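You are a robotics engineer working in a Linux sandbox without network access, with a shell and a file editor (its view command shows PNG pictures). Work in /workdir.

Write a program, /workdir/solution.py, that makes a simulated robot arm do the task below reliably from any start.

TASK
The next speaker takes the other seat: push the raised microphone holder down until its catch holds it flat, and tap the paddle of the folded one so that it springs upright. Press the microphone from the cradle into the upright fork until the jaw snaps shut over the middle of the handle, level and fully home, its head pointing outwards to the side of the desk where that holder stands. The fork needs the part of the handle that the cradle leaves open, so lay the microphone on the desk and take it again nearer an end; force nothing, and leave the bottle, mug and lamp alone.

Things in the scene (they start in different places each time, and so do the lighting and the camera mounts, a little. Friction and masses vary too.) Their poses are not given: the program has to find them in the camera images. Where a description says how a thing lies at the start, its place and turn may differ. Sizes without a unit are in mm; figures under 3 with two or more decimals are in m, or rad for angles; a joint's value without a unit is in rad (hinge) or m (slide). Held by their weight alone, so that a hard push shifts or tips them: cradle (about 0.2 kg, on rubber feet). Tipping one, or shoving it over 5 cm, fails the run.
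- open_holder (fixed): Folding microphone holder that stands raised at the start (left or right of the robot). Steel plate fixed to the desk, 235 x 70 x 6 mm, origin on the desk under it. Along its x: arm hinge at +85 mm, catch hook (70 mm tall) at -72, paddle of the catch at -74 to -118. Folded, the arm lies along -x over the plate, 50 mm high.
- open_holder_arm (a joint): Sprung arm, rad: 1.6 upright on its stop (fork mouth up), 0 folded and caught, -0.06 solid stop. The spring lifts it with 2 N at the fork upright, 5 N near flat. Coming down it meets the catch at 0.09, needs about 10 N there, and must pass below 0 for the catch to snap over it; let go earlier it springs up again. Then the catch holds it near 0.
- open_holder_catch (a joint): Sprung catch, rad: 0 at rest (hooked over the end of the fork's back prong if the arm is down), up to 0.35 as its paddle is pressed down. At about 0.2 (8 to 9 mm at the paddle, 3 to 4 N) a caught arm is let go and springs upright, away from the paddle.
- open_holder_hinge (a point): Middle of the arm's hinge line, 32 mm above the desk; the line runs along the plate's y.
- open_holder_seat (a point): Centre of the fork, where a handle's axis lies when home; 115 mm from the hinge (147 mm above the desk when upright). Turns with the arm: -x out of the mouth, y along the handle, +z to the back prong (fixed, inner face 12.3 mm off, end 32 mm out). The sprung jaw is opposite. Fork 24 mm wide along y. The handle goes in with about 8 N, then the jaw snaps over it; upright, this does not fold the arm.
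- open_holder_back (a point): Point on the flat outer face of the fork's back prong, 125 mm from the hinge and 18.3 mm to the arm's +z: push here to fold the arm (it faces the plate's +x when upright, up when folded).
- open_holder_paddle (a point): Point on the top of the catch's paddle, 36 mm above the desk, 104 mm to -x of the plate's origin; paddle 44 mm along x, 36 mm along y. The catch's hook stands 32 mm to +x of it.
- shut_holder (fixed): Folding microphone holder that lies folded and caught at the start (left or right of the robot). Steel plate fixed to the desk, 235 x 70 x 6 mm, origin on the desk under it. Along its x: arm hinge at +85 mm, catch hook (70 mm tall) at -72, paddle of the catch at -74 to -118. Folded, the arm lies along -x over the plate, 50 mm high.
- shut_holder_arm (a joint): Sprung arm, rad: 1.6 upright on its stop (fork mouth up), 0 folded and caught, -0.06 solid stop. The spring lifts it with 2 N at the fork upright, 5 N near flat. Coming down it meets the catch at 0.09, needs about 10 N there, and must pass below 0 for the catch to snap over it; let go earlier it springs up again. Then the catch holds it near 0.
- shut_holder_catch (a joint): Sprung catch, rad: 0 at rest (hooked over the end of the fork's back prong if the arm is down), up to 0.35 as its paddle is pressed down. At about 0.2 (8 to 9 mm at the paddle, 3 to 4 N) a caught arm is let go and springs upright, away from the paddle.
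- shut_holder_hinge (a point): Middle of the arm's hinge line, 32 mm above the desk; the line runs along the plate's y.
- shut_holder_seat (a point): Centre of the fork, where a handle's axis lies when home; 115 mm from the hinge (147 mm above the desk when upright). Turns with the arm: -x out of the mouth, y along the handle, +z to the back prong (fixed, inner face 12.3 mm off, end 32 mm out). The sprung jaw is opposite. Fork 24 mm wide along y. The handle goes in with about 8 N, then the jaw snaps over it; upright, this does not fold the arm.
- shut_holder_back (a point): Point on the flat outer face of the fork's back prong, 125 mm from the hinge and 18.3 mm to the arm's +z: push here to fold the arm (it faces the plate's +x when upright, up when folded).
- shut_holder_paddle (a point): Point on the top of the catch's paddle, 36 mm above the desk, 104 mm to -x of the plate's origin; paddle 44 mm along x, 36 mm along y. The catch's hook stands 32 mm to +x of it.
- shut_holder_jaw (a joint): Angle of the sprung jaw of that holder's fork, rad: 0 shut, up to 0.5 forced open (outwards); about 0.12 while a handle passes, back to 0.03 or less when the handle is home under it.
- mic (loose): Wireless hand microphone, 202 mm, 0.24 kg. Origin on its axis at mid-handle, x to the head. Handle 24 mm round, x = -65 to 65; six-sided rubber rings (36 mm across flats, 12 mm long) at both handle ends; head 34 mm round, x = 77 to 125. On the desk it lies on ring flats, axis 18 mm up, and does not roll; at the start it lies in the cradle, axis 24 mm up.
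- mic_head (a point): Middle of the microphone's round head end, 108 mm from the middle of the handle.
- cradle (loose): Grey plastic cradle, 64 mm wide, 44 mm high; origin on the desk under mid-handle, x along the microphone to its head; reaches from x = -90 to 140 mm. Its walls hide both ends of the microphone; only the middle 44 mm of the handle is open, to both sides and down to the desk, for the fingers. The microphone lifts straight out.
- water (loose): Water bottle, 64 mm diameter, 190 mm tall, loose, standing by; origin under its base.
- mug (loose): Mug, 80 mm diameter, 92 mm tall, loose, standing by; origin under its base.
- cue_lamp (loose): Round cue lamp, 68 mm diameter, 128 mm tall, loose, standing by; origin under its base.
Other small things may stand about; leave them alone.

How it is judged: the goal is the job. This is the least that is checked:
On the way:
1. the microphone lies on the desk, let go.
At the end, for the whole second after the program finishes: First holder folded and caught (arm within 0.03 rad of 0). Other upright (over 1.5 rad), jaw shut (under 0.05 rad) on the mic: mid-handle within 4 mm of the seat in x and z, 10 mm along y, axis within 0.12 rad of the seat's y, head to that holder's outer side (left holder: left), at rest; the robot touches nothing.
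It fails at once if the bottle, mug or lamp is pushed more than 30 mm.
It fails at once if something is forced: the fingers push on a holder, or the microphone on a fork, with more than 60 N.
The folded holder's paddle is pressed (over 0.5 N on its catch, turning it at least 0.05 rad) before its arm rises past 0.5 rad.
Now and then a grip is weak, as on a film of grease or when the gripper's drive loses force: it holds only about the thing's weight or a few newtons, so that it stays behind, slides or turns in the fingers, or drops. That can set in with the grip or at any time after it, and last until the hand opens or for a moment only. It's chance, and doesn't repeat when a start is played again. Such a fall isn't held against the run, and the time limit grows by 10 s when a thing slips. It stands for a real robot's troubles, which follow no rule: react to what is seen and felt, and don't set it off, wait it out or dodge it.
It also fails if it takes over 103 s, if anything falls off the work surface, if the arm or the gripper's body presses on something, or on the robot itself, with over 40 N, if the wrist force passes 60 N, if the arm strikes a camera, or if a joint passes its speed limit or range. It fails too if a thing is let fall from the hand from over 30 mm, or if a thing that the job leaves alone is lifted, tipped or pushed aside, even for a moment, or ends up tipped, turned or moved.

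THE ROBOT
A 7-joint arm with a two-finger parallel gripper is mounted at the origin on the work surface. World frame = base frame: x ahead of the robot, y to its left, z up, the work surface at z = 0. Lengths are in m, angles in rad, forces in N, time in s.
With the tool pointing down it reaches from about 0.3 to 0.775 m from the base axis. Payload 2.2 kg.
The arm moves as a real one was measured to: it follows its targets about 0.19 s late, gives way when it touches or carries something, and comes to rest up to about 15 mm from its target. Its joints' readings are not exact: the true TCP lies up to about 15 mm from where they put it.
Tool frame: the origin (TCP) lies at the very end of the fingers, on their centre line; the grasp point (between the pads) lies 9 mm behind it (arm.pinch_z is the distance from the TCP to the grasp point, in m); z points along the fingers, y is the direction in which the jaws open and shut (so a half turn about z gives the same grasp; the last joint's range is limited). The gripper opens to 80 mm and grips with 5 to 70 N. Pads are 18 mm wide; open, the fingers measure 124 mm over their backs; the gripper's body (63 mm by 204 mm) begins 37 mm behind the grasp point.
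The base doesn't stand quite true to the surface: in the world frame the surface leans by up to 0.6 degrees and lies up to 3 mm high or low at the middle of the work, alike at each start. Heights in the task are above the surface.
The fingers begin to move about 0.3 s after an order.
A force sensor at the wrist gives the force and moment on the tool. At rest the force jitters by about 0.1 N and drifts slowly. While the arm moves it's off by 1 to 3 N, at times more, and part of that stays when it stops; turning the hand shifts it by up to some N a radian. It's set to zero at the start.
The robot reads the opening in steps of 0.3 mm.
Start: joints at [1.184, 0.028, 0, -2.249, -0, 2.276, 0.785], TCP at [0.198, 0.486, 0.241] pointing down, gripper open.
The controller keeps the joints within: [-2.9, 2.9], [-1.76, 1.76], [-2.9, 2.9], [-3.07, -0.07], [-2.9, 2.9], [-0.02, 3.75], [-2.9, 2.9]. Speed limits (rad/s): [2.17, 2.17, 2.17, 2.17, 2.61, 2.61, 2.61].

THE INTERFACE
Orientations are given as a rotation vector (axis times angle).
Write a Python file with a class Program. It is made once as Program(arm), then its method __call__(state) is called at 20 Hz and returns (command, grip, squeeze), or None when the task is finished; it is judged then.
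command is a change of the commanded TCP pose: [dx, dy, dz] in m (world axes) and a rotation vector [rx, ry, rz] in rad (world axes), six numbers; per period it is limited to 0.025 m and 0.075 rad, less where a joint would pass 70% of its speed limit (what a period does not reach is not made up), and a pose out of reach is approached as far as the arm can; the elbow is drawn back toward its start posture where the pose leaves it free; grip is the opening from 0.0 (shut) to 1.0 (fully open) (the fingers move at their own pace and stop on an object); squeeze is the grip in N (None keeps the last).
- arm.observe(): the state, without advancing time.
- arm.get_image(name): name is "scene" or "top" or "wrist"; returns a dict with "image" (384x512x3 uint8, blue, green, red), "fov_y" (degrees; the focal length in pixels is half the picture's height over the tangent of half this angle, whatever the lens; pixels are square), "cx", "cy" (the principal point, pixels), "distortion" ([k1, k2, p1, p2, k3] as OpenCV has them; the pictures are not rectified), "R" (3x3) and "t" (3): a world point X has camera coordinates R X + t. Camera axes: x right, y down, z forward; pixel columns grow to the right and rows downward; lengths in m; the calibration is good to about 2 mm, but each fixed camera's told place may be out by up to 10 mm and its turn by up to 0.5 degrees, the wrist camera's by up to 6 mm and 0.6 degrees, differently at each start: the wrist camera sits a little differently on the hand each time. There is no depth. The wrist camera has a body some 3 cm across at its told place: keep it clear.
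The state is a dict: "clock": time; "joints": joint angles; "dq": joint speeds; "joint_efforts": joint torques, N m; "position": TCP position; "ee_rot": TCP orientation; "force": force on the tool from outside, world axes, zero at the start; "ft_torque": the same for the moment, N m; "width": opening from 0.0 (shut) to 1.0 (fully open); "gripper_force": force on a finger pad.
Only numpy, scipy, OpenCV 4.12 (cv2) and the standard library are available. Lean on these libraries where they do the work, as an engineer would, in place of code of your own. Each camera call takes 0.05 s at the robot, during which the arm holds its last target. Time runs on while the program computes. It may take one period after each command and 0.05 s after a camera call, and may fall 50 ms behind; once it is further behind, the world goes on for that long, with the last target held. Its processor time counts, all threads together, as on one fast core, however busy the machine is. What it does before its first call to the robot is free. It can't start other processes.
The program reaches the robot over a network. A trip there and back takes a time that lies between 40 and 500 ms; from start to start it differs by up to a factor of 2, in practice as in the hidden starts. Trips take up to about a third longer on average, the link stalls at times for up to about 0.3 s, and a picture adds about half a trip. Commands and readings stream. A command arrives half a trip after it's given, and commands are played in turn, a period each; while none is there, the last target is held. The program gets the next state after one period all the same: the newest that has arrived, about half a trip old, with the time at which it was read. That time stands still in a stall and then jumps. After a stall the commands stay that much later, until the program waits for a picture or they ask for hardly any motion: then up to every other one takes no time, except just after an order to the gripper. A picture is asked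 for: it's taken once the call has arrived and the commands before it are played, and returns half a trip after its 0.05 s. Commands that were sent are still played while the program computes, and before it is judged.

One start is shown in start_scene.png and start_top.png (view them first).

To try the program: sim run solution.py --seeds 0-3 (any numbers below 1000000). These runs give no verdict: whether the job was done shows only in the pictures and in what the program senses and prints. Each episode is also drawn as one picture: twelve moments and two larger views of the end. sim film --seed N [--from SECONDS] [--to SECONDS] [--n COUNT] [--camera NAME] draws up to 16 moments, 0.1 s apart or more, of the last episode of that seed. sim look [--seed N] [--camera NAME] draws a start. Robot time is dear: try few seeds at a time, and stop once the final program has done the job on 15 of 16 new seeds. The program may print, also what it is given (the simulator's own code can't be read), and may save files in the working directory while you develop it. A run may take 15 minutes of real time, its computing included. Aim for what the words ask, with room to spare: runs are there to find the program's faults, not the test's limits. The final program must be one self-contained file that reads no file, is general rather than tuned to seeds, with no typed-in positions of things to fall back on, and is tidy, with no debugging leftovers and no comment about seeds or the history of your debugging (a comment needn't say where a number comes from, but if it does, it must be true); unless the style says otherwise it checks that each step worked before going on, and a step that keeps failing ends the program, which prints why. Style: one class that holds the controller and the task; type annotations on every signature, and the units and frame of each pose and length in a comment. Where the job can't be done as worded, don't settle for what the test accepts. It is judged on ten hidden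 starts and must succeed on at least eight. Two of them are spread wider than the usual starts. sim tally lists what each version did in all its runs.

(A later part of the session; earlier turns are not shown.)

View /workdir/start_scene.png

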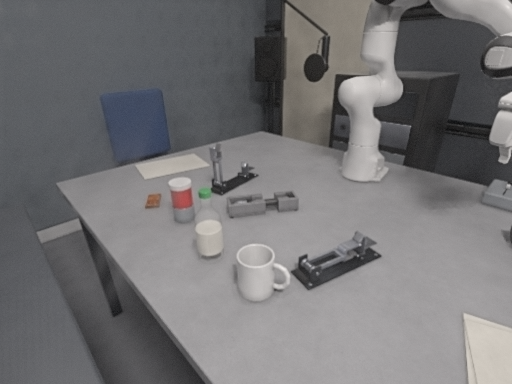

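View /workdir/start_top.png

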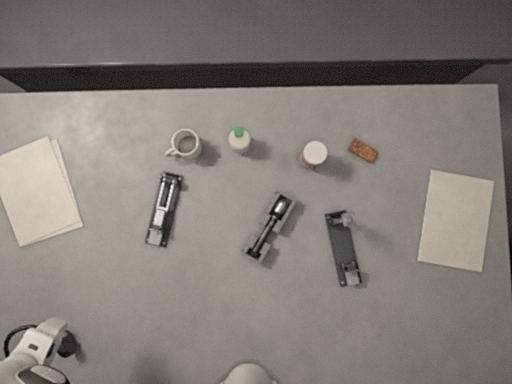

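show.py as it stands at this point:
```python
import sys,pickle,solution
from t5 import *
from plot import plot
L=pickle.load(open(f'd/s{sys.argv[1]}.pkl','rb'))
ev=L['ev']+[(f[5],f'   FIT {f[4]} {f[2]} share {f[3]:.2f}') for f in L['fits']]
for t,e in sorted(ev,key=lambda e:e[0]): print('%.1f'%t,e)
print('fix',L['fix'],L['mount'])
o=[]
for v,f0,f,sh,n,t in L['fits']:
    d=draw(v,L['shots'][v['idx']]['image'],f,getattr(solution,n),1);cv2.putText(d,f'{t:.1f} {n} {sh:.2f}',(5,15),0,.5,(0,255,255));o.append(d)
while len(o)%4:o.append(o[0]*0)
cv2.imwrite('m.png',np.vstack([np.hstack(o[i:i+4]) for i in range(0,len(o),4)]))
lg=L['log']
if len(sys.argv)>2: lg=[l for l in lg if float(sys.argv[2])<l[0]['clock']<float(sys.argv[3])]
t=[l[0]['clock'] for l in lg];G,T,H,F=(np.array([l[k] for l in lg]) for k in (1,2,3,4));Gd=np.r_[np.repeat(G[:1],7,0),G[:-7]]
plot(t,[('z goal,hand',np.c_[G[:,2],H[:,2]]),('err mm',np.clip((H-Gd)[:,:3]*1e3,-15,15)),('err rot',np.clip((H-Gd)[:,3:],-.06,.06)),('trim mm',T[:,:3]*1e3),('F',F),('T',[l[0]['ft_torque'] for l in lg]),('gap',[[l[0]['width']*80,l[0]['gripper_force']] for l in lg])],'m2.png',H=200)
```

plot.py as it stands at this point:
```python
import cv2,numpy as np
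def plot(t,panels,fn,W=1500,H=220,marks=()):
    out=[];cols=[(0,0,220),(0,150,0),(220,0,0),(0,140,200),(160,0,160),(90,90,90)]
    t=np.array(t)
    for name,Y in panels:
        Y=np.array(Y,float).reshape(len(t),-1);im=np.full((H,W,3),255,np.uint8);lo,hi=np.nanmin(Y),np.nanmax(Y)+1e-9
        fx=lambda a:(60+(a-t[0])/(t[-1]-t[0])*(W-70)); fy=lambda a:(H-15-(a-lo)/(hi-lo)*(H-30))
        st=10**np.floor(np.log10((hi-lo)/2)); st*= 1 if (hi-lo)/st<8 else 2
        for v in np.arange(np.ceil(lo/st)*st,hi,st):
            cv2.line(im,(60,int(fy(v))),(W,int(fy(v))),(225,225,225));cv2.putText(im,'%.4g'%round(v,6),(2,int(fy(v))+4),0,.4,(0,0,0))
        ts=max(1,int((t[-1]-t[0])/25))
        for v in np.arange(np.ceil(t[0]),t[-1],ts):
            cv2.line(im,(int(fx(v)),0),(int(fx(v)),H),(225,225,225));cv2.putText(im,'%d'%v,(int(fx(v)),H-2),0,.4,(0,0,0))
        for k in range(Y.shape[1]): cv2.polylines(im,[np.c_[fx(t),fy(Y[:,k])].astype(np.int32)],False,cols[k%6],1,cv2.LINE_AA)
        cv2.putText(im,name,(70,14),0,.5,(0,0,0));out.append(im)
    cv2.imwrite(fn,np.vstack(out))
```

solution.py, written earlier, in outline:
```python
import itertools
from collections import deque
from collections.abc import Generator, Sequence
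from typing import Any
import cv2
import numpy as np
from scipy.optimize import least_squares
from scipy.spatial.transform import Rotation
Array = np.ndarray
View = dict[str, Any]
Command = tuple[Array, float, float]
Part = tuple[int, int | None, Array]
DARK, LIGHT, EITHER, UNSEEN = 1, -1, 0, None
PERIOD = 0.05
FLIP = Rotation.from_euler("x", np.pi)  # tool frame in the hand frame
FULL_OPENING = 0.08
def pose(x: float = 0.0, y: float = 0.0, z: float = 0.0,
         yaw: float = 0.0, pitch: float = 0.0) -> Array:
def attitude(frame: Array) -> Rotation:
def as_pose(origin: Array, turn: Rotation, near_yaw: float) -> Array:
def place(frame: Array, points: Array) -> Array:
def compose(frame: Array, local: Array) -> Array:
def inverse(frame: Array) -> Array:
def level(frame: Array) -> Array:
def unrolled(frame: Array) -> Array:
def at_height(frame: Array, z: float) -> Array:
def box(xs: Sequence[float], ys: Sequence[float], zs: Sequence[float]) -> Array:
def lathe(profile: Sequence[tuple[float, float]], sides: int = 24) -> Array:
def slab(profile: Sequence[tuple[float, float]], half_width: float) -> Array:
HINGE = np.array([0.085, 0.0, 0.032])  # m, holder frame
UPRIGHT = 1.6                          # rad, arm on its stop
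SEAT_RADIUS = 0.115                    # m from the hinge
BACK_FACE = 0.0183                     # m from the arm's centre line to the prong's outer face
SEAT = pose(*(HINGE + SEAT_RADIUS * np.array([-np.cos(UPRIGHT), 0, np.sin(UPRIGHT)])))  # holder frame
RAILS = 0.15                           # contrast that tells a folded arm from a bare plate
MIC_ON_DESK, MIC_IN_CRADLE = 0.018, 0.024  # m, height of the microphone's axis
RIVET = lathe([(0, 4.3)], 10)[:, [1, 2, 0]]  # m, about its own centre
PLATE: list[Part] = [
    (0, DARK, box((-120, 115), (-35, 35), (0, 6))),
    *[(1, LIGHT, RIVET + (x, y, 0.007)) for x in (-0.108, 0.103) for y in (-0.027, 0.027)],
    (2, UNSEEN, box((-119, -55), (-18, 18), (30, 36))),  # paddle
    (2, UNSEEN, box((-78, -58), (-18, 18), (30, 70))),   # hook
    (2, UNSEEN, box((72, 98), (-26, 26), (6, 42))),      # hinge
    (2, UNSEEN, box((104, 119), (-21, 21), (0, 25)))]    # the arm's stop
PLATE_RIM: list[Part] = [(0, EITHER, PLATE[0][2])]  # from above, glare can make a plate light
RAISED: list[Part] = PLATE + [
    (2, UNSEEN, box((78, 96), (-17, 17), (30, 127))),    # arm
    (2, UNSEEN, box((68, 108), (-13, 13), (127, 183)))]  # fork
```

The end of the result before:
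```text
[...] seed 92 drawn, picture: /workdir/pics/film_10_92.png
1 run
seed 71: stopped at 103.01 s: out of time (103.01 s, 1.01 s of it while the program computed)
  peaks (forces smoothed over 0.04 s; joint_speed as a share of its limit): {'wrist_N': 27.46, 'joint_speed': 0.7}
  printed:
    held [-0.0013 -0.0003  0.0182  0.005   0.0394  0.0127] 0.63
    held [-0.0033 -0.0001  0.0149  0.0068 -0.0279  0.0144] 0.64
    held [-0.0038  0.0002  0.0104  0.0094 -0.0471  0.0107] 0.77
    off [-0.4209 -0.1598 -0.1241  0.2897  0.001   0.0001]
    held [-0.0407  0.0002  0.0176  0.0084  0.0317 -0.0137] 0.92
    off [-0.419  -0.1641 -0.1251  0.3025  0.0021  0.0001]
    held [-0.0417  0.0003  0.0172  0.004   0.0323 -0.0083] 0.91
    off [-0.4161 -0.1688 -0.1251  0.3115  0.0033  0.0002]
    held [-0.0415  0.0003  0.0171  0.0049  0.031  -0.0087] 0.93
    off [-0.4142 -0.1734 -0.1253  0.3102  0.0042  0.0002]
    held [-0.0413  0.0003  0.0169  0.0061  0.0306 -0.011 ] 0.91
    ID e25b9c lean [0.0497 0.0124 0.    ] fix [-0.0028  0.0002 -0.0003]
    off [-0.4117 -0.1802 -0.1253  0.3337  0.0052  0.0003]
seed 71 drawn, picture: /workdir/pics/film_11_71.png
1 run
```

```bash
cd /workdir; python3 show.py 71 30 70 | head -70
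```

View /workdir/m2.png

```bash
cd /workdir; python3 -c "
import cv2;a=cv2.imread('m.png');cv2.imwrite('m3.png',a[:384*5])"
```

View /workdir/m3.png

```text
0.0 rails 0.263
0.0 rails 0.008
0.0    FIT FINGERTIPS [ 0.1976  0.4837  0.2417  1.1791 -0.0019 -0.0026] share 0.91
2.1 locate (2.1s) -> [array([0.4022, 0.3717, 0.0015, 0.3395, 0.    , 0.    ])]
2.1    FIT RAISED [ 0.4022  0.3717  0.0015  0.3395 -0.0006 -0.0001] share 0.99
3.6 locate (1.5s) -> [array([0.3968, 0.3755, 0.    , 0.3467, 0.    , 0.    ])]
3.6 calibrate_lean (3.6s) -> [0.3865 0.3827 0.0017 0.3473 0.     0.    ]
3.6    FIT RAISED [ 0.3968  0.3755  0.      0.3467 -0.0008 -0.0002] share 0.86
10.9 press (2.1s) -> True F=[-1.6501 -9.0713 16.9228] z=0.0457 floor=0.0391
13.1 rails 0.425
13.1 fold (9.4s) -> None
15.9 locate (2.8s) -> [array([ 0.5693, -0.106 ,  0.0035,  0.1788,  0.    ,  0.    ])]
15.9    FIT CRADLE [ 0.5693 -0.106   0.0035  0.1788  0.0013  0.0001] share 0.83
17.8    FIT MIC [ 0.5705 -0.1061  0.0248  0.1842  0.0001 -0.0008] share 0.66
21.0 settle (1.2s) -> None err=[-1.0145  0.6201 -3.6987 -9.1991  2.9356 -0.0917]
23.0 in_hand (0.1s) -> None
23.0    FIT MIC [ 0.5809 -0.1073  0.0597  0.186   0.019   0.0054] share 0.63
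25.1 press (2.1s) -> True F=[-2.9273  0.4819  5.6855] z=0.0175 floor=0.0035
26.3 set_down (3.3s) -> None
26.3 grasp (10.4s) -> None
28.0 look_for_mic (1.7s) -> [ 0.5698 -0.1047  0.0399  0.1684  0.0007  0.    ]
28.0 find_mic (1.7s) -> [ 0.5698 -0.1047  0.0399  0.1684  0.0007  0.    ]
28.0    FIT MIC [ 0.5698 -0.1047  0.0399  0.1684  0.0007  0.    ] share 0.76
29.9    FIT MIC [ 0.5707 -0.1029  0.0342  0.1683 -0.0002 -0.0004] share 0.65
32.4 settle (0.5s) -> None err=[ 1.0711  0.6719 -0.8582 -0.0897 -1.2889  1.1991]
34.4 in_hand (0.1s) -> [-0.0033 -0.0001  0.0149  0.0068 -0.0279  0.0144]
34.4 grasp (6.4s) -> [-0.0033 -0.0001  0.0149  0.0068 -0.0279  0.0144]
34.4    FIT MIC [ 0.579  -0.1038  0.0571  0.1744 -0.0469  0.0083] share 0.64
38.3 in_hand (0.2s) -> [-0.0038  0.0002  0.0104  0.0094 -0.0471  0.0107]
38.3    FIT MIC [ 0.3738  0.0601  0.1753 -1.4246 -0.058  -0.0281] share 0.77
41.3 press (1.3s) -> True F=[-0.6987 -0.2844  4.1498] z=0.0108 floor=-0.0119
42.5 set_down (2.5s) -> None
42.5 lay (6.4s) -> [ 0.3808  0.0614  0.0249 -1.4562  0.      0.    ]
42.5 unload_cradle (29.5s) -> [ 0.3808  0.0614  0.0249 -1.4562  0.      0.    ]
45.2 locate (2.6s) -> [array([ 0.3717, -0.3606,  0.0011, -0.1742,  0.    ,  0.    ])]
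45.2    FIT PLATE [ 0.3717 -0.3606  0.0011 -0.1742  0.      0.    ] share 0.88
49.1 settle (1.4s) -> None err=[ -1.2096  -2.1381   1.5568   3.155    5.0809 -20.1669]
50.5 press (1.4s) -> False F=[0.0136 0.3397 0.4   ] z=0.0348 floor=0.0351
54.0 rails 0.038
54.0 release (11.5s) -> [ 0.4581 -0.3775  0.1481 -1.7385  0.      0.    ]
54.0    FIT RAISED [ 0.3709 -0.3598  0.0011 -0.1673 -0.0001 -0.0002] share 0.84
54.0    FIT FORK [ 0.4581 -0.3775  0.1481 -0.1677 -0.      0.0001] share 0.76
56.3 look_for_mic (2.2s) -> [ 0.3709  0.0642  0.024  -1.4488  0.001   0.0001]
56.3 find_mic (2.2s) -> [ 0.3709  0.0642  0.024  -1.4488  0.001   0.0001]
56.3    FIT MIC [ 0.3709  0.0642  0.024  -1.4488  0.001   0.0001] share 0.72
58.1    FIT MIC [ 0.3742  0.0634  0.0188 -1.4389  0.002   0.0007] share 0.81
60.5 settle (0.3s) -> None err=[-0.738  -0.9761  2.0539 -2.4159 -0.4517  2.3049]
62.5 in_hand (0.1s) -> None
62.5    FIT MIC [ 0.3787  0.0608  0.0477 -1.4264  0.0352  0.0037] share 0.92
64.6 press (2.0s) -> True F=[-3.6636 -0.3326  9.082 ] z=0.0039 floor=-0.0043
65.8 set_down (3.2s) -> None
65.8 grasp (9.5s) -> None
67.4 look_for_mic (1.7s) -> [ 0.3663  0.063   0.023  -1.436   0.0021  0.0001]
67.4 find_mic (1.7s) -> [ 0.3663  0.063   0.023  -1.436   0.0021  0.0001]
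67.4    FIT MIC [ 0.3663  0.063   0.023  -1.436   0.0021  0.0001] share 0.71
69.2    FIT MIC [ 0.3681  0.062   0.0189 -1.423   0.0033  0.0018] share 0.84
71.6 settle (0.3s) -> None err=[-0.1836  1.3108  0.5624 -2.3129  2.128   2.7978]
73.6 in_hand (0.1s) -> None
73.6    FIT MIC [ 0.374   0.0604  0.0472 -1.4251  0.0337  0.0108] share 0.91
76.0 press (2.4s) -> True F=[-3.3976 -0.3128  7.1348] z=0.0044 floor=-0.0043
77.4 set_down (3.8s) -> None
77.4 grasp (10.0s) -> None
79.1 look_for_mic (1.7s) -> [ 0.3612  0.0609  0.023  -1.4269  0.0033  0.0002]
79.1 find_mic (1.7s) -> [ 0.3612  0.0609  0.023  -1.4269  0.0033  0.0002]
79.1    FIT MIC [ 0.3612  0.0609  0.023  -1.4269  0.0033  0.0002] share 0.71
81.0    FIT MIC [ 0.3629  0.0601  0.0189 -1.4146  0.0045  0.0016] share 0.85
83.5 settle (0.3s) -> None err=[-0.4154  1.3612  2.1592  0.5084  1.4673  3.5709]
85.5 in_hand (0.2s) -> None
85.5    FIT MIC [ 0.3688  0.0577  0.0473 -1.413   0.0326  0.0102] share 0.93
87.5 press (2.0s) -> True F=[-3.4595 -0.4704  7.9459] z=0.0044 floor=-0.0043
```

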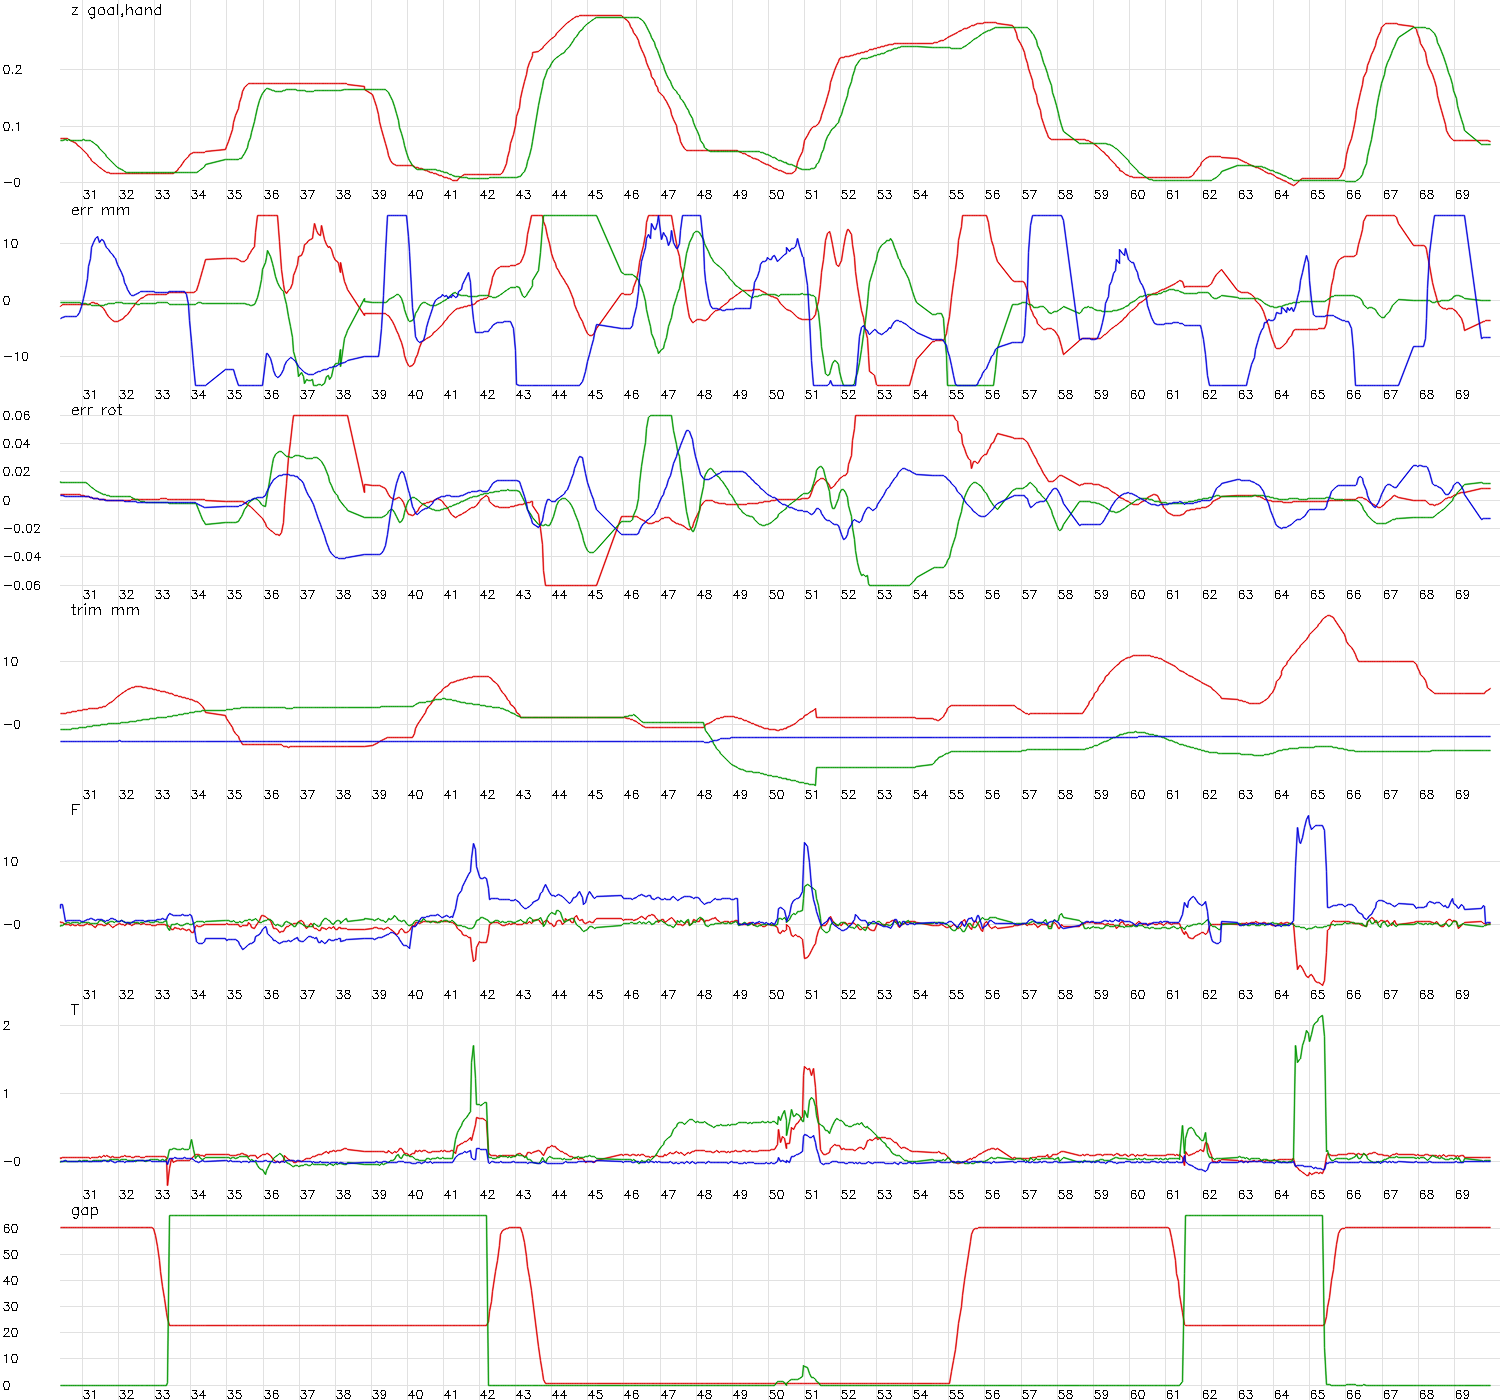

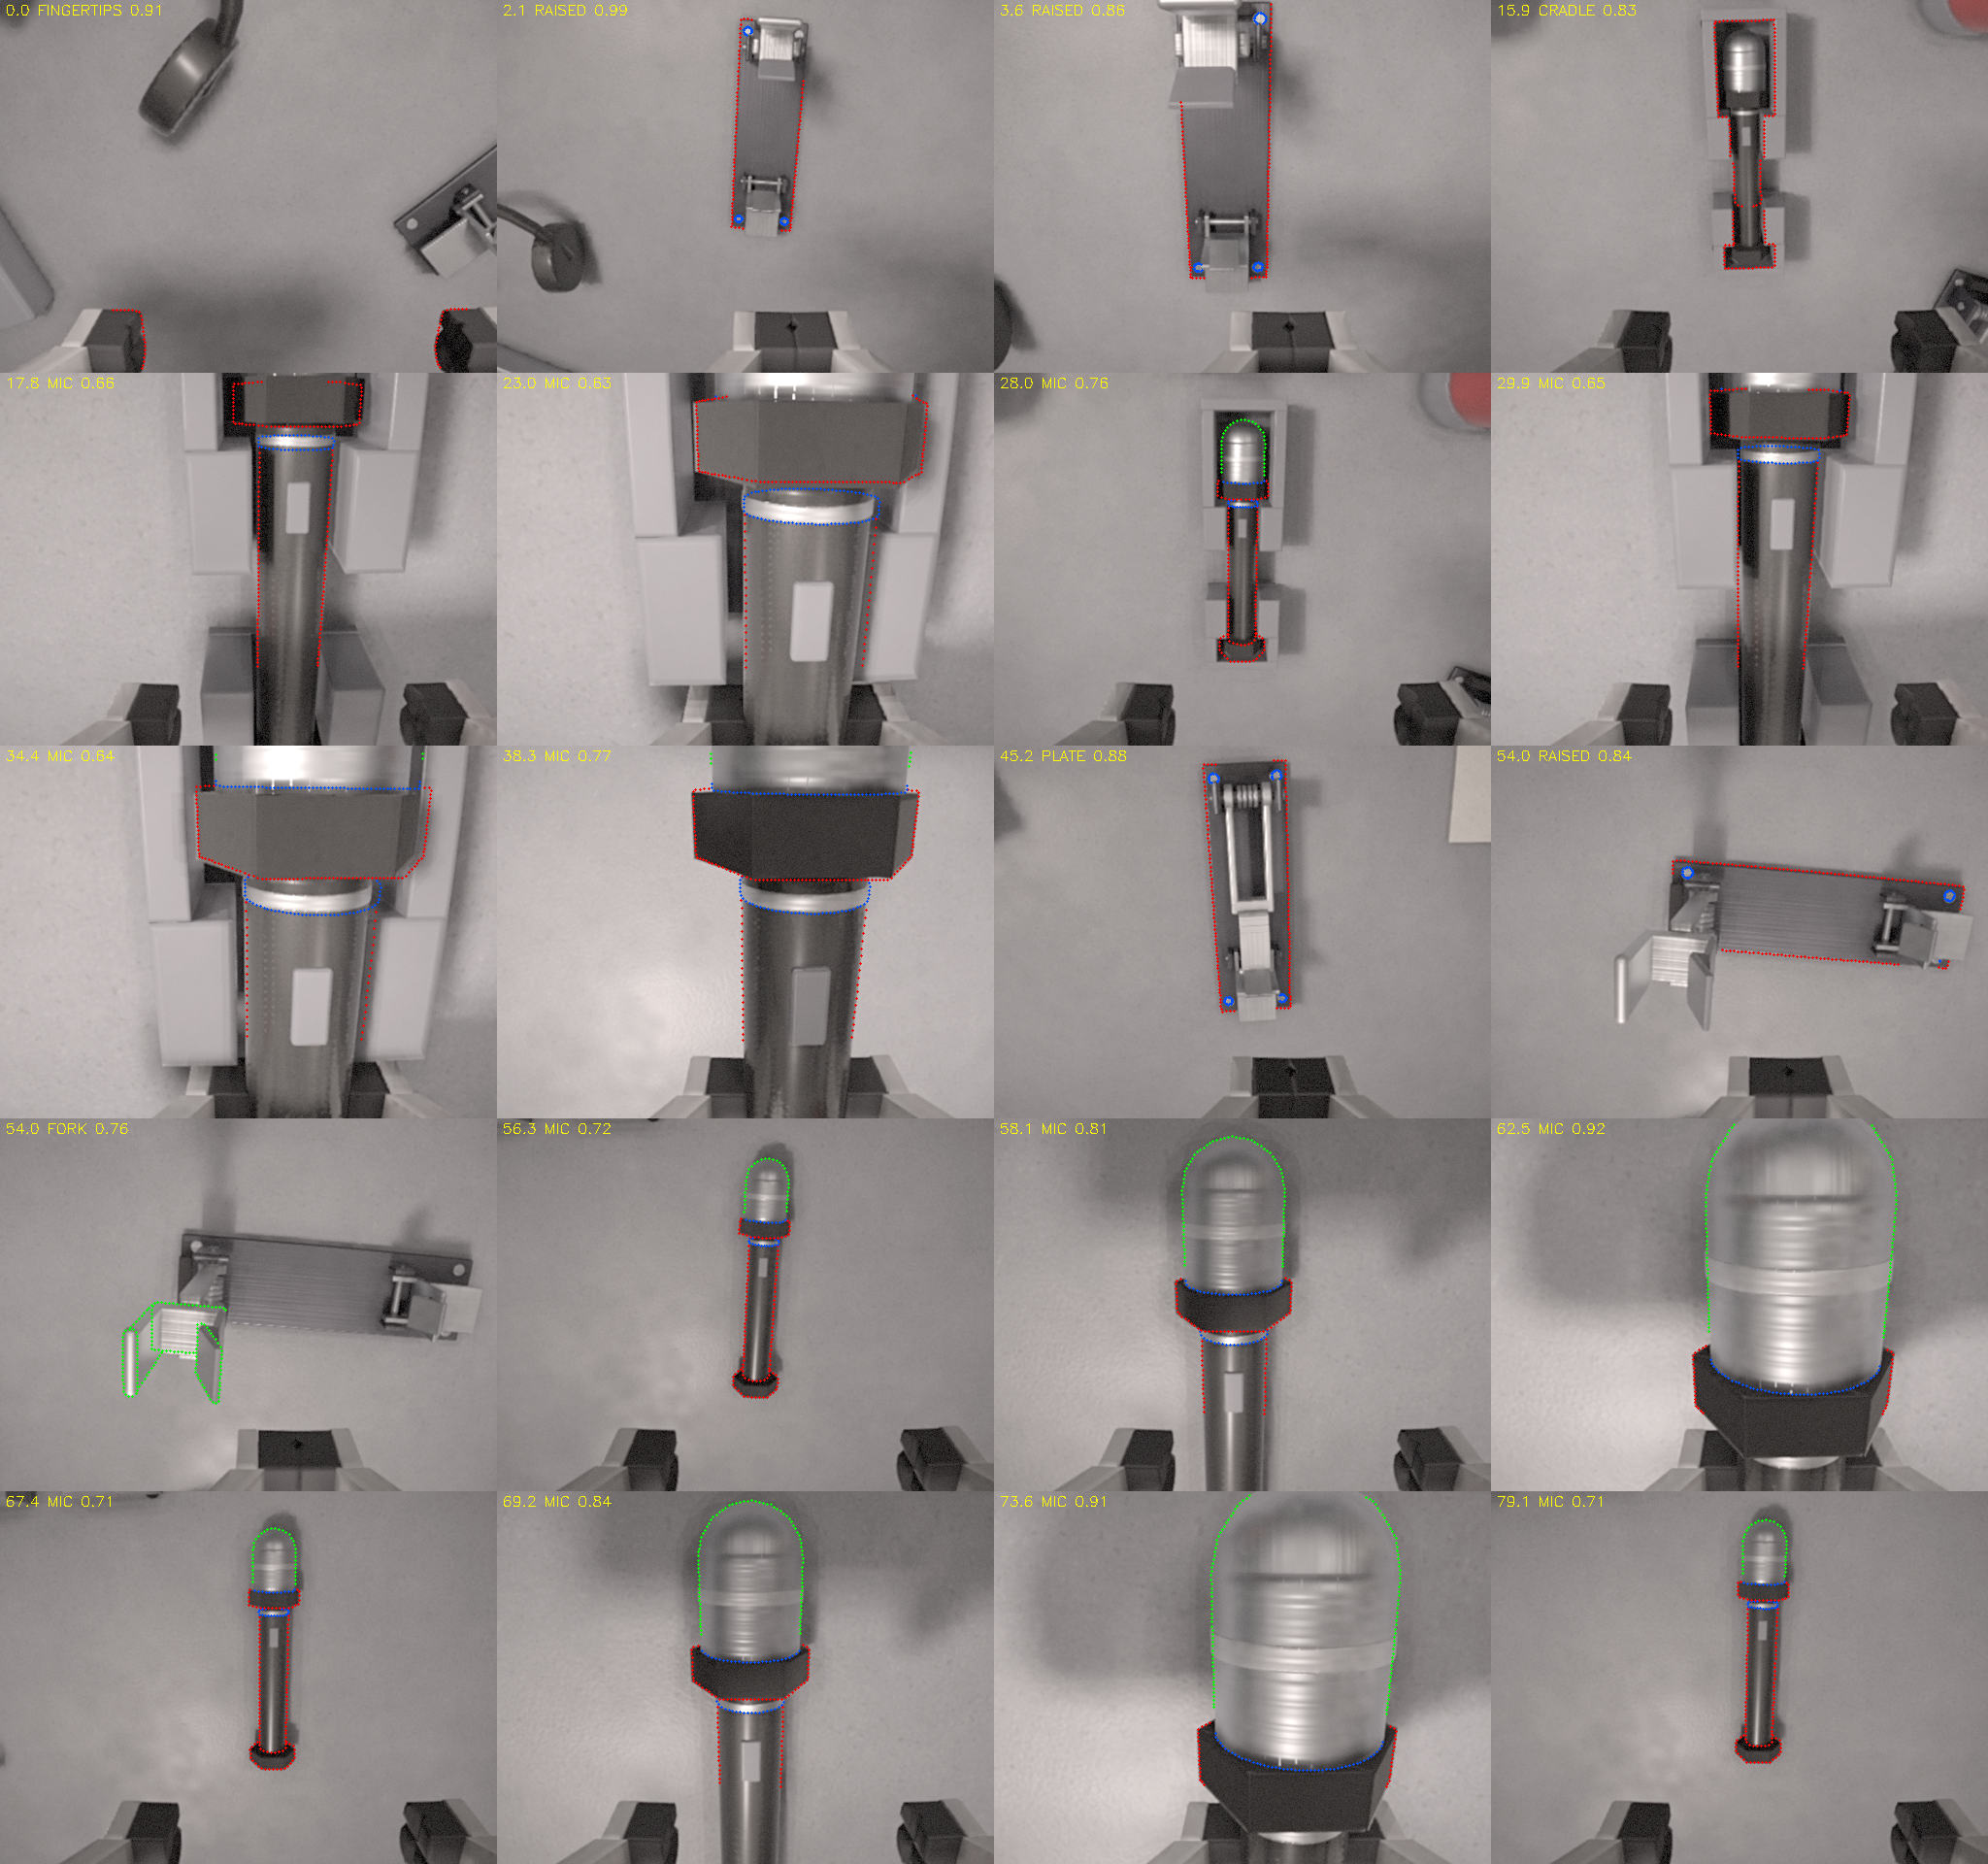

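```bash
cd /workdir; cat > jq.py <<'E'
import sys,pickle,numpy as np
from plot import plot
P=[]
for s in sys.argv[1:]:
    L=pickle.load(open(f'd/s{s}.pkl','rb'));lg=L['log'];t=np.array([l[0]['clock'] for l in lg]);dq=np.abs([l[0]['dq'] for l in lg])/np.array([2.17]*4+[2.61]*3);q=np.array([l[0]['joints'] for l in lg])
    print(s,'qmin',q.min(0).round(2),'qmax',q.max(0).round(2));print('  ',[(round(t[i],1),int(dq[i].argmax())+1) for i in np.where(dq.max(1)>.62)[0][::3]],[(round(a,1),e[:8]) for a,e in L['ev'] if e[:4] in('pres','rele','unlo')])
    print('   max trim',np.abs([l[2] for l in lg]).max(0).round(3))
E
python3 jq.py 0 1 54 92 71; python3 show.py 54 34 66 | tail -32
```

View /workdir/m2.png

View /workdir/pics/film_9_54.png

```text
0 qmin [-0.46 -0.56 -0.34 -2.88 -0.31  1.92 -1.39] qmax [ 1.18  0.66  0.19 -1.65  1.73  3.1   2.68]
   [(np.float64(41.2), 7), (np.float64(41.4), 7), (np.float64(41.5), 7), (np.float64(49.2), 7), (np.float64(49.3), 7), (np.float64(49.5), 7), (np.float64(49.6), 7)] [(10.7, 'press (1'), (22.9, 'press (1'), (38.3, 'press (1'), (39.4, 'unload_c'), (47.1, 'press (1'), (50.6, 'release '), (66.5, 'press (2')]
   max trim [0.01  0.008 0.004 0.037 0.022 0.019]
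1 qmin [-0.62 -0.75 -0.61 -2.72 -1.17  1.95 -0.32] qmax [ 1.5   0.69  0.24 -1.68  0.02  3.04  2.87]
   [(np.float64(43.0), 7), (np.float64(43.1), 7), (np.float64(43.3), 7), (np.float64(43.4), 7), (np.float64(43.6), 7)] [(13.1, 'press (2'), (31.4, 'press (1'), (32.6, 'unload_c'), (40.6, 'press (1'), (44.2, 'release '), (60.7, 'press (3')]
   max trim [0.018 0.01  0.003 0.132 0.044 0.067]
54 qmin [-0.42 -0.71 -1.68 -2.88 -1.19  1.84 -0.64] qmax [ 2.27  0.76  0.54 -1.34  0.31  3.13  2.88]
   [(np.float64(35.2), 7), (np.float64(35.4), 7), (np.float64(35.5), 7), (np.float64(35.7), 7), (np.float64(38.7), 3), (np.float64(43.6), 7), (np.float64(43.8), 7), (np.float64(44.0), 7), (np.float64(44.1), 7), (np.float64(44.2), 7), (np.float64(45.9), 1), (np.float64(46.1), 1), (np.float64(46.2), 1), (np.float64(48.6), 5)] [(13.1, 'press (2'), (32.4, 'press (3'), (33.6, 'unload_c'), (41.2, 'press (1'), (44.8, 'release '), (62.2, 'press (2')]
   max trim [0.01  0.014 0.024 0.035 0.022 0.038]
92 qmin [-0.56 -0.6  -0.57 -2.71 -0.71  1.69 -0.29] qmax [ 1.18  0.83  0.13 -1.02  0.1   2.96  2.53]
   [(np.float64(32.7), 7), (np.float64(32.9), 7), (np.float64(41.3), 7), (np.float64(41.5), 7)] [(12.8, 'press (2'), (29.5, 'press (1'), (30.7, 'unload_c'), (38.9, 'press (1'), (42.5, 'release '), (59.5, 'press (3')]
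   max trim [0.008 0.006 0.006 0.035 0.031 0.033]
71 qmin [-1.03 -0.53 -0.66 -2.87 -0.45  1.95 -1.58] qmax [ 1.18  0.62  0.39 -1.76  1.81  3.13  2.77]
   [(np.float64(44.3), 7), (np.float64(44.5), 7), (np.float64(44.6), 7), (np.float64(44.8), 7), (np.float64(44.9), 7), (np.float64(47.5), 5), (np.float64(47.7), 5), (np.float64(47.8), 5), (np.float64(52.1), 5), (np.float64(52.8), 7), (np.float64(52.9), 7), (np.float64(53.1), 7), (np.float64(53.2), 7)] [(10.9, 'press (2'), (25.1, 'press (2'), (41.3, 'press (1'), (42.5, 'unload_c'), (50.5, 'press (1'), (54.0, 'release '), (64.6, 'press (2'), (76.0, 'press (2'), (87.5, 'press (2'), (98.7, 'press (2')]
   max trim [0.019 0.014 0.003 0.063 0.021 0.023]
32.4 press (3.2s) -> True F=[-1.0661 -0.5851  3.0235] z=0.0138 floor=-0.0126
33.6 set_down (4.4s) -> None
33.6 lay (8.1s) -> [ 0.3445 -0.1152  0.0286  1.0194  0.      0.    ]
33.6 unload_cradle (18.4s) -> [ 0.3445 -0.1152  0.0286  1.0194  0.      0.    ]
36.1 locate (2.5s) -> [array([ 0.412 ,  0.2745,  0.0035, -0.2223,  0.    ,  0.    ])]
36.1    FIT PLATE [ 0.412   0.2745  0.0035 -0.2223  0.0014 -0.0001] share 0.94
40.0 settle (1.5s) -> None err=[  1.7595   0.6233 -11.9832 -11.2957  -1.7184  -1.8309]
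41.2 press (1.2s) -> False F=[-2.4507 -1.1897  2.5001] z=0.0375 floor=0.0375
44.8 rails 0.044
44.8 release (11.2s) -> [0.5    0.2539 0.147  1.3468 0.     0.    ]
44.8    FIT RAISED [ 0.4113  0.2765  0.0001 -0.224   0.0008  0.0012] share 0.81
44.8    FIT FORK [ 0.5     0.2539  0.147  -0.224   0.0001  0.0002] share 0.68
46.9 look_for_mic (2.1s) -> [ 0.3436 -0.1142  0.0148  1.0082 -0.001  -0.    ]
46.9 find_mic (2.1s) -> [ 0.3436 -0.1142  0.0148  1.0082 -0.001  -0.    ]
46.9    FIT MIC [ 0.3436 -0.1142  0.0148  1.0082 -0.001  -0.    ] share 0.83
48.7    FIT MIC [ 0.3424 -0.1119  0.0212  1.0202 -0.0026  0.0006] share 0.69
51.7 settle (1.2s) -> None err=[ -1.7947   2.4064  -2.9987 -10.7983  -0.2121  -1.098 ]
53.6 in_hand (0.1s) -> [-0.0462  0.0004  0.0084 -0.0028 -0.0185  0.003 ]
53.6 grasp (6.8s) -> [-0.0462  0.0004  0.0084 -0.0028 -0.0185  0.003 ]
53.6    FIT MIC [ 0.3438 -0.1154  0.0478  1.0159 -0.0229 -0.0145] share 0.85
56.3 in_hand (0.1s) -> [-0.0462  0.0003  0.007  -0.0013 -0.0319 -0.0025]
56.3    FIT MIC [ 0.4892  0.2553  0.2191  1.3461 -0.0429  0.0024] share 0.95
58.4 settle (1.1s) -> None err=[ 0.885   0.4084  1.3059 -0.2323 -5.7084 -4.4873]
62.2 press (2.8s) -> True F=[-1.5063 -0.71   15.2084] z=0.1419 floor=0.1335
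63.2 in_hand (0.1s) -> [-0.0462  0.0003  0.0072 -0.0001 -0.0193 -0.0082]
63.2    FIT MIC [ 0.5006  0.2546  0.1523  1.3365  0.0029 -0.0163] share 0.94
64.4 insert (10.8s) -> True
65.9 look_for_mic (1.4s) -> [ 0.4999  0.2538  0.1495  1.3449 -0.0001  0.    ]
65.9 find_mic (1.4s) -> [ 0.4999  0.2538  0.1495  1.3449 -0.0001  0.    ]
65.9 mount_mic (21.1s) -> None
65.9    FIT MIC [ 0.4999  0.2538  0.1495  1.3449 -0.0001  0.    ] share 0.71
fix [-0.0013  0.0029 -0.0036 -0.001  -0.0001 -0.0005] [ 0.0701  0.0119  0.0915 -1.5715 -0.0013  2.8062]
```

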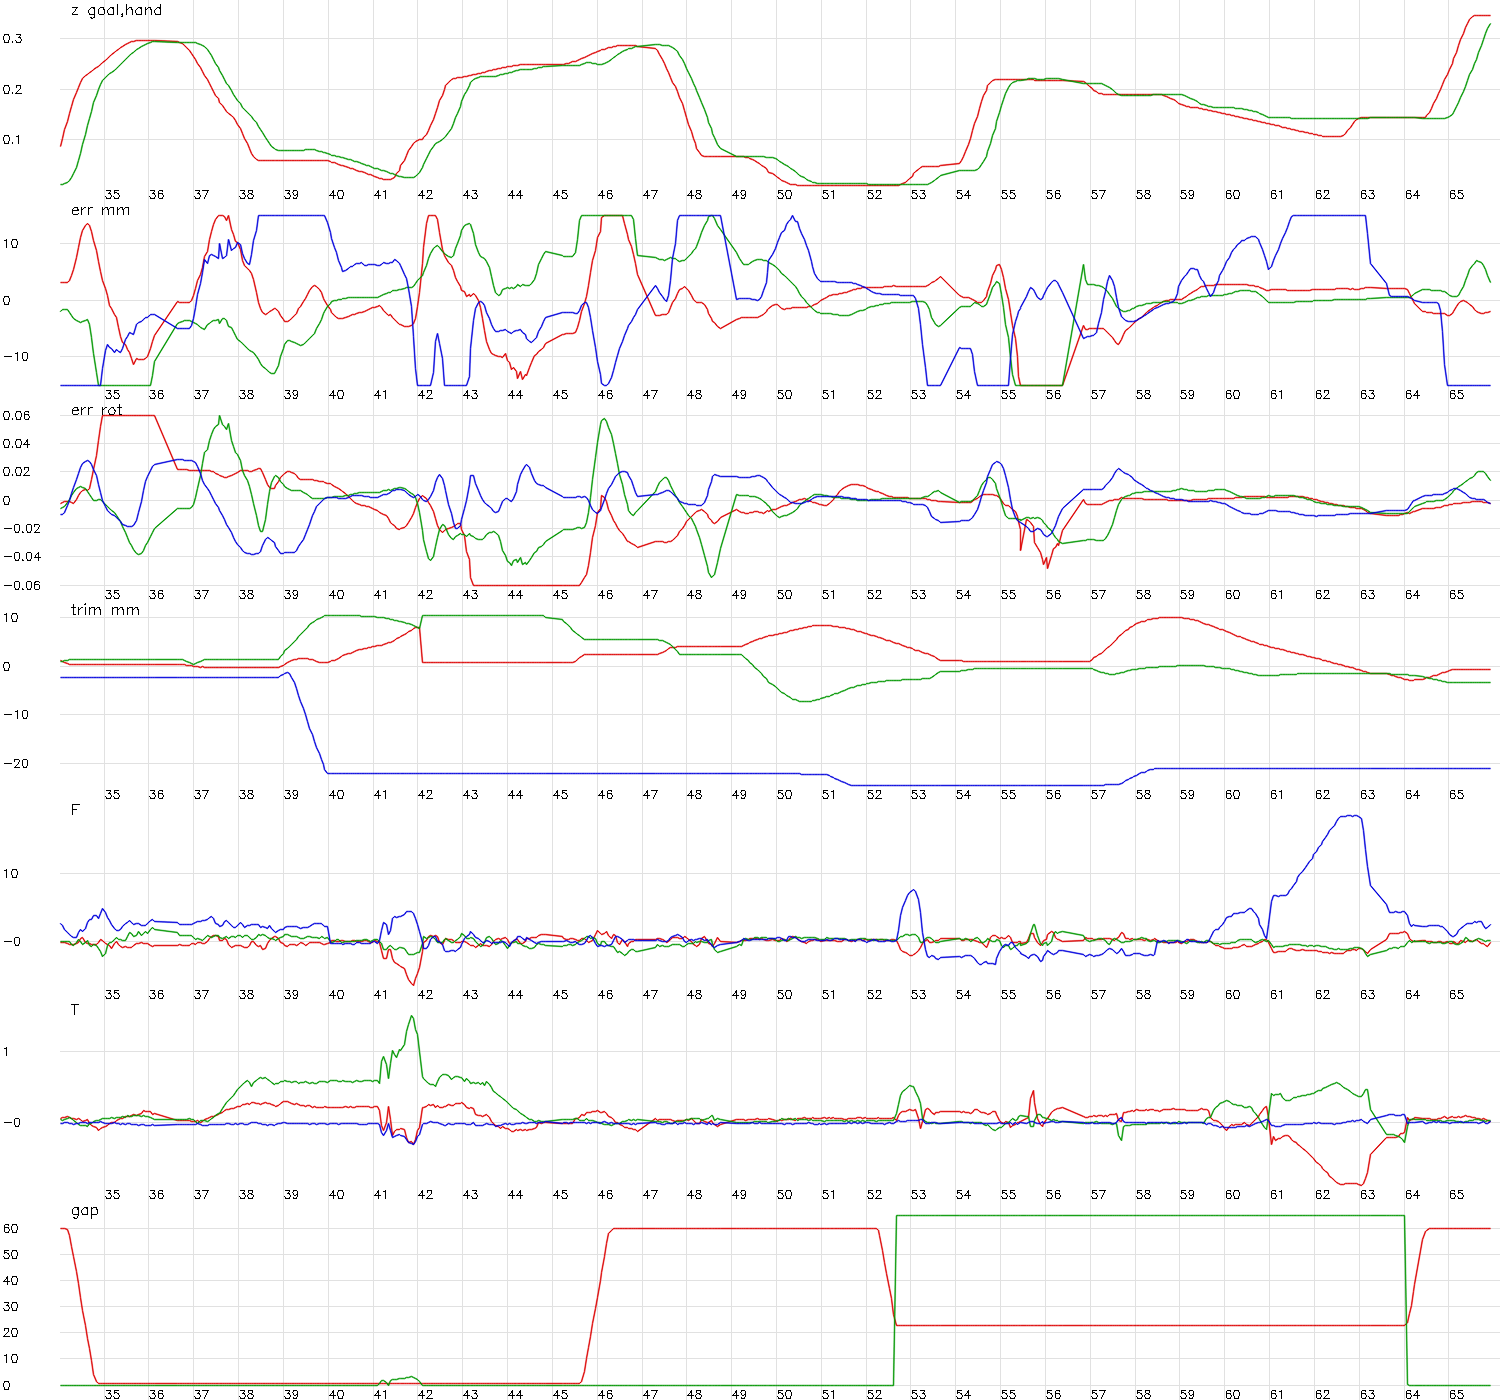

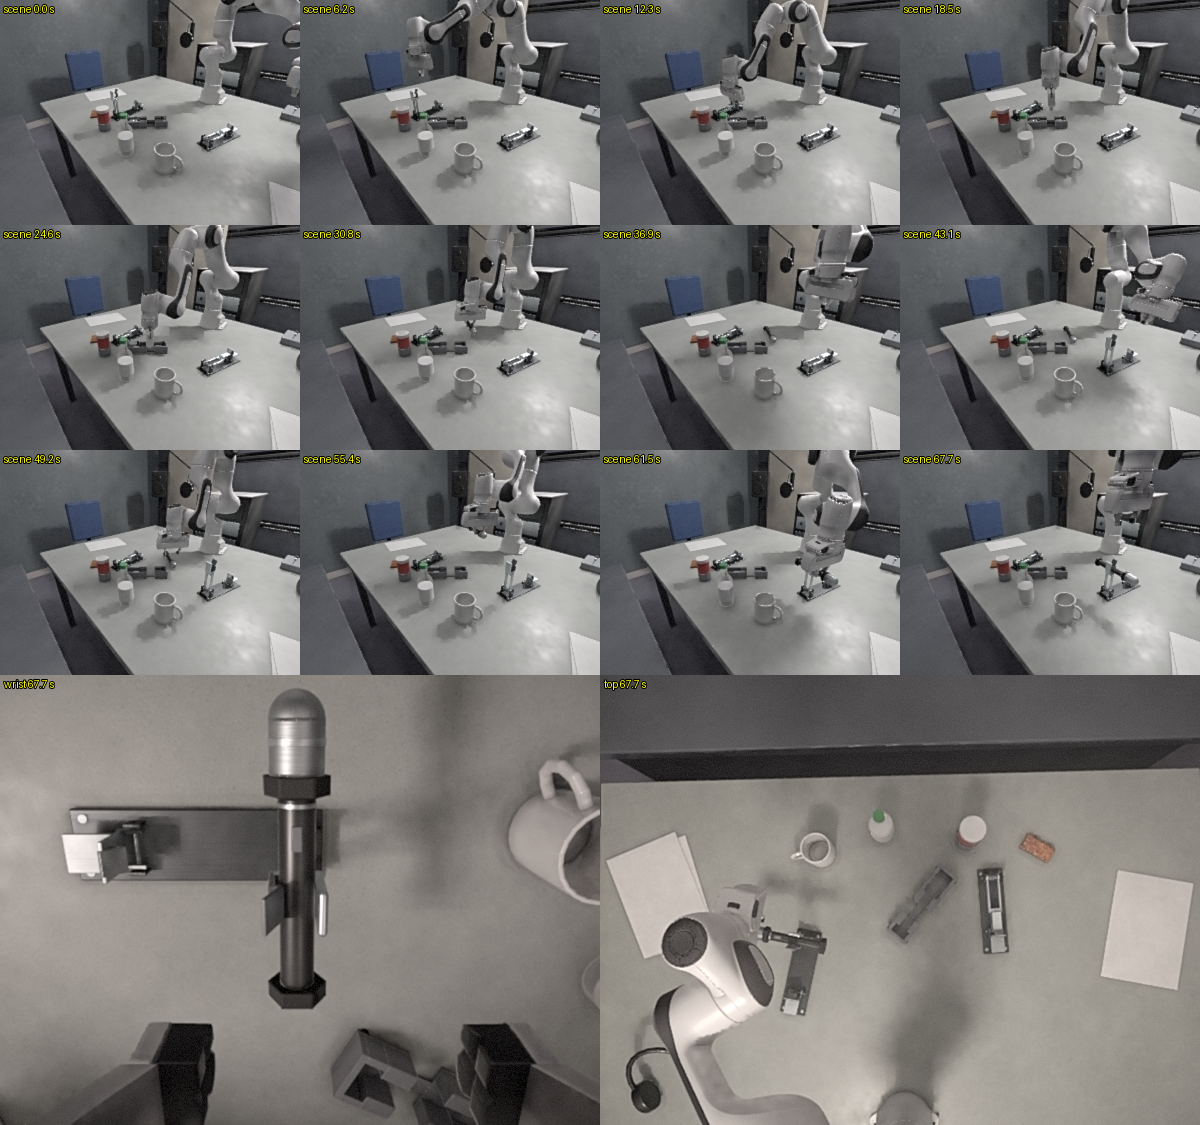

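```bash
cd /workdir; cat > clr.py <<'E'
from solution import *
def grid(xs,ys,zs): return np.array(list(itertools.product(xs,ys,zs)))*1e-3
body=grid(np.linspace(-31.5,31.5,8),np.linspace(-102,102,69),[46,60,80,110])
fing=np.vstack([grid([-w,0,w],np.linspace(-h,h,9),[z]) for z,w,h in [(0,9,14),(10,9,15),(18,10,17),(25,10.5,21),(32,10.5,24),(39,10.5,26),(46,10.5,26)]])
def sw(P):
    r=np.hypot(P[:,0]-.085,P[:,2]-.032);return (np.hypot(np.maximum(r-.153,0),np.maximum(abs(P[:,1])-.016,0))).min()*1e3
def hook(P):
    H=np.vstack([grid([x],np.linspace(-18,18,13),[z]) for x,z in [(-76,70),(-82,68),(-88,66),(-93,62),(-74,50),(-84,48)]])
    return np.linalg.norm(P[:,None]-H,axis=2).min()*1e3
for psi in (0,.3,.6,.9,1.0,-.3,-.6,-.9,-1.0):
    lean=.38+.14*abs(psi);x=-.099-.009*abs(np.sin(psi));o=[]
    for z in (.032,.025):
        h=pose(x,0,z,psi,-lean);o+=[sw(place(h,np.array([[.07,.012,.0915]])))-15,sw(place(h,body)),hook(place(h,body)),hook(place(h,fing)),place(h,body)[:,2].min()*1e3]
    print(psi,round(lean,2),'cam/body-sweep/body-hook/finger-hook/lowest',np.round(o),'edge',(place(h,grid([-9],[-14,14],[0]))[:,:2]*1e3).round().tolist())
E
python3 clr.py
```

```text
0 0.38 cam/body-sweep/body-hook/finger-hook/lowest [21. 27. 19.  6. 63. 17. 25. 12.  9. 56.] edge [[-107.0, -14.0], [-107.0, 14.0]]
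0.3 0.42 cam/body-sweep/body-hook/finger-hook/lowest [32. 26. 18.  5. 61. 28. 24. 12.  8. 54.] edge [[-105.0, -16.0], [-114.0, 11.0]]
0.6 0.46 cam/body-sweep/body-hook/finger-hook/lowest [43. 21. 17.  3. 59. 40. 19. 11.  6. 52.] edge [[-103.0, -16.0], [-119.0, 7.0]]
0.9 0.51 cam/body-sweep/body-hook/finger-hook/lowest [54. 12. 15.  3. 57. 50. 11.  9.  5. 50.] edge [[-100.0, -15.0], [-122.0, 3.0]]
1.0 0.52 cam/body-sweep/body-hook/finger-hook/lowest [57.  8. 14.  2. 56. 53.  7.  8.  4. 49.] edge [[-99.0, -14.0], [-123.0, 1.0]]
-0.3 0.42 cam/body-sweep/body-hook/finger-hook/lowest [26. 26. 18.  5. 61. 22. 24. 12.  8. 54.] edge [[-114.0, -11.0], [-105.0, 16.0]]
-0.6 0.46 cam/body-sweep/body-hook/finger-hook/lowest [32. 21. 17.  3. 59. 28. 19. 11.  6. 52.] edge [[-119.0, -7.0], [-103.0, 16.0]]
-0.9 0.51 cam/body-sweep/body-hook/finger-hook/lowest [38. 12. 15.  3. 57. 34. 11.  9.  5. 50.] edge [[-122.0, -3.0], [-100.0, 15.0]]
-1.0 0.52 cam/body-sweep/body-hook/finger-hook/lowest [39.  8. 14.  2. 56. 36.  7.  8.  4. 49.] edge [[-123.0, -1.0], [-99.0, 14.0]]
```

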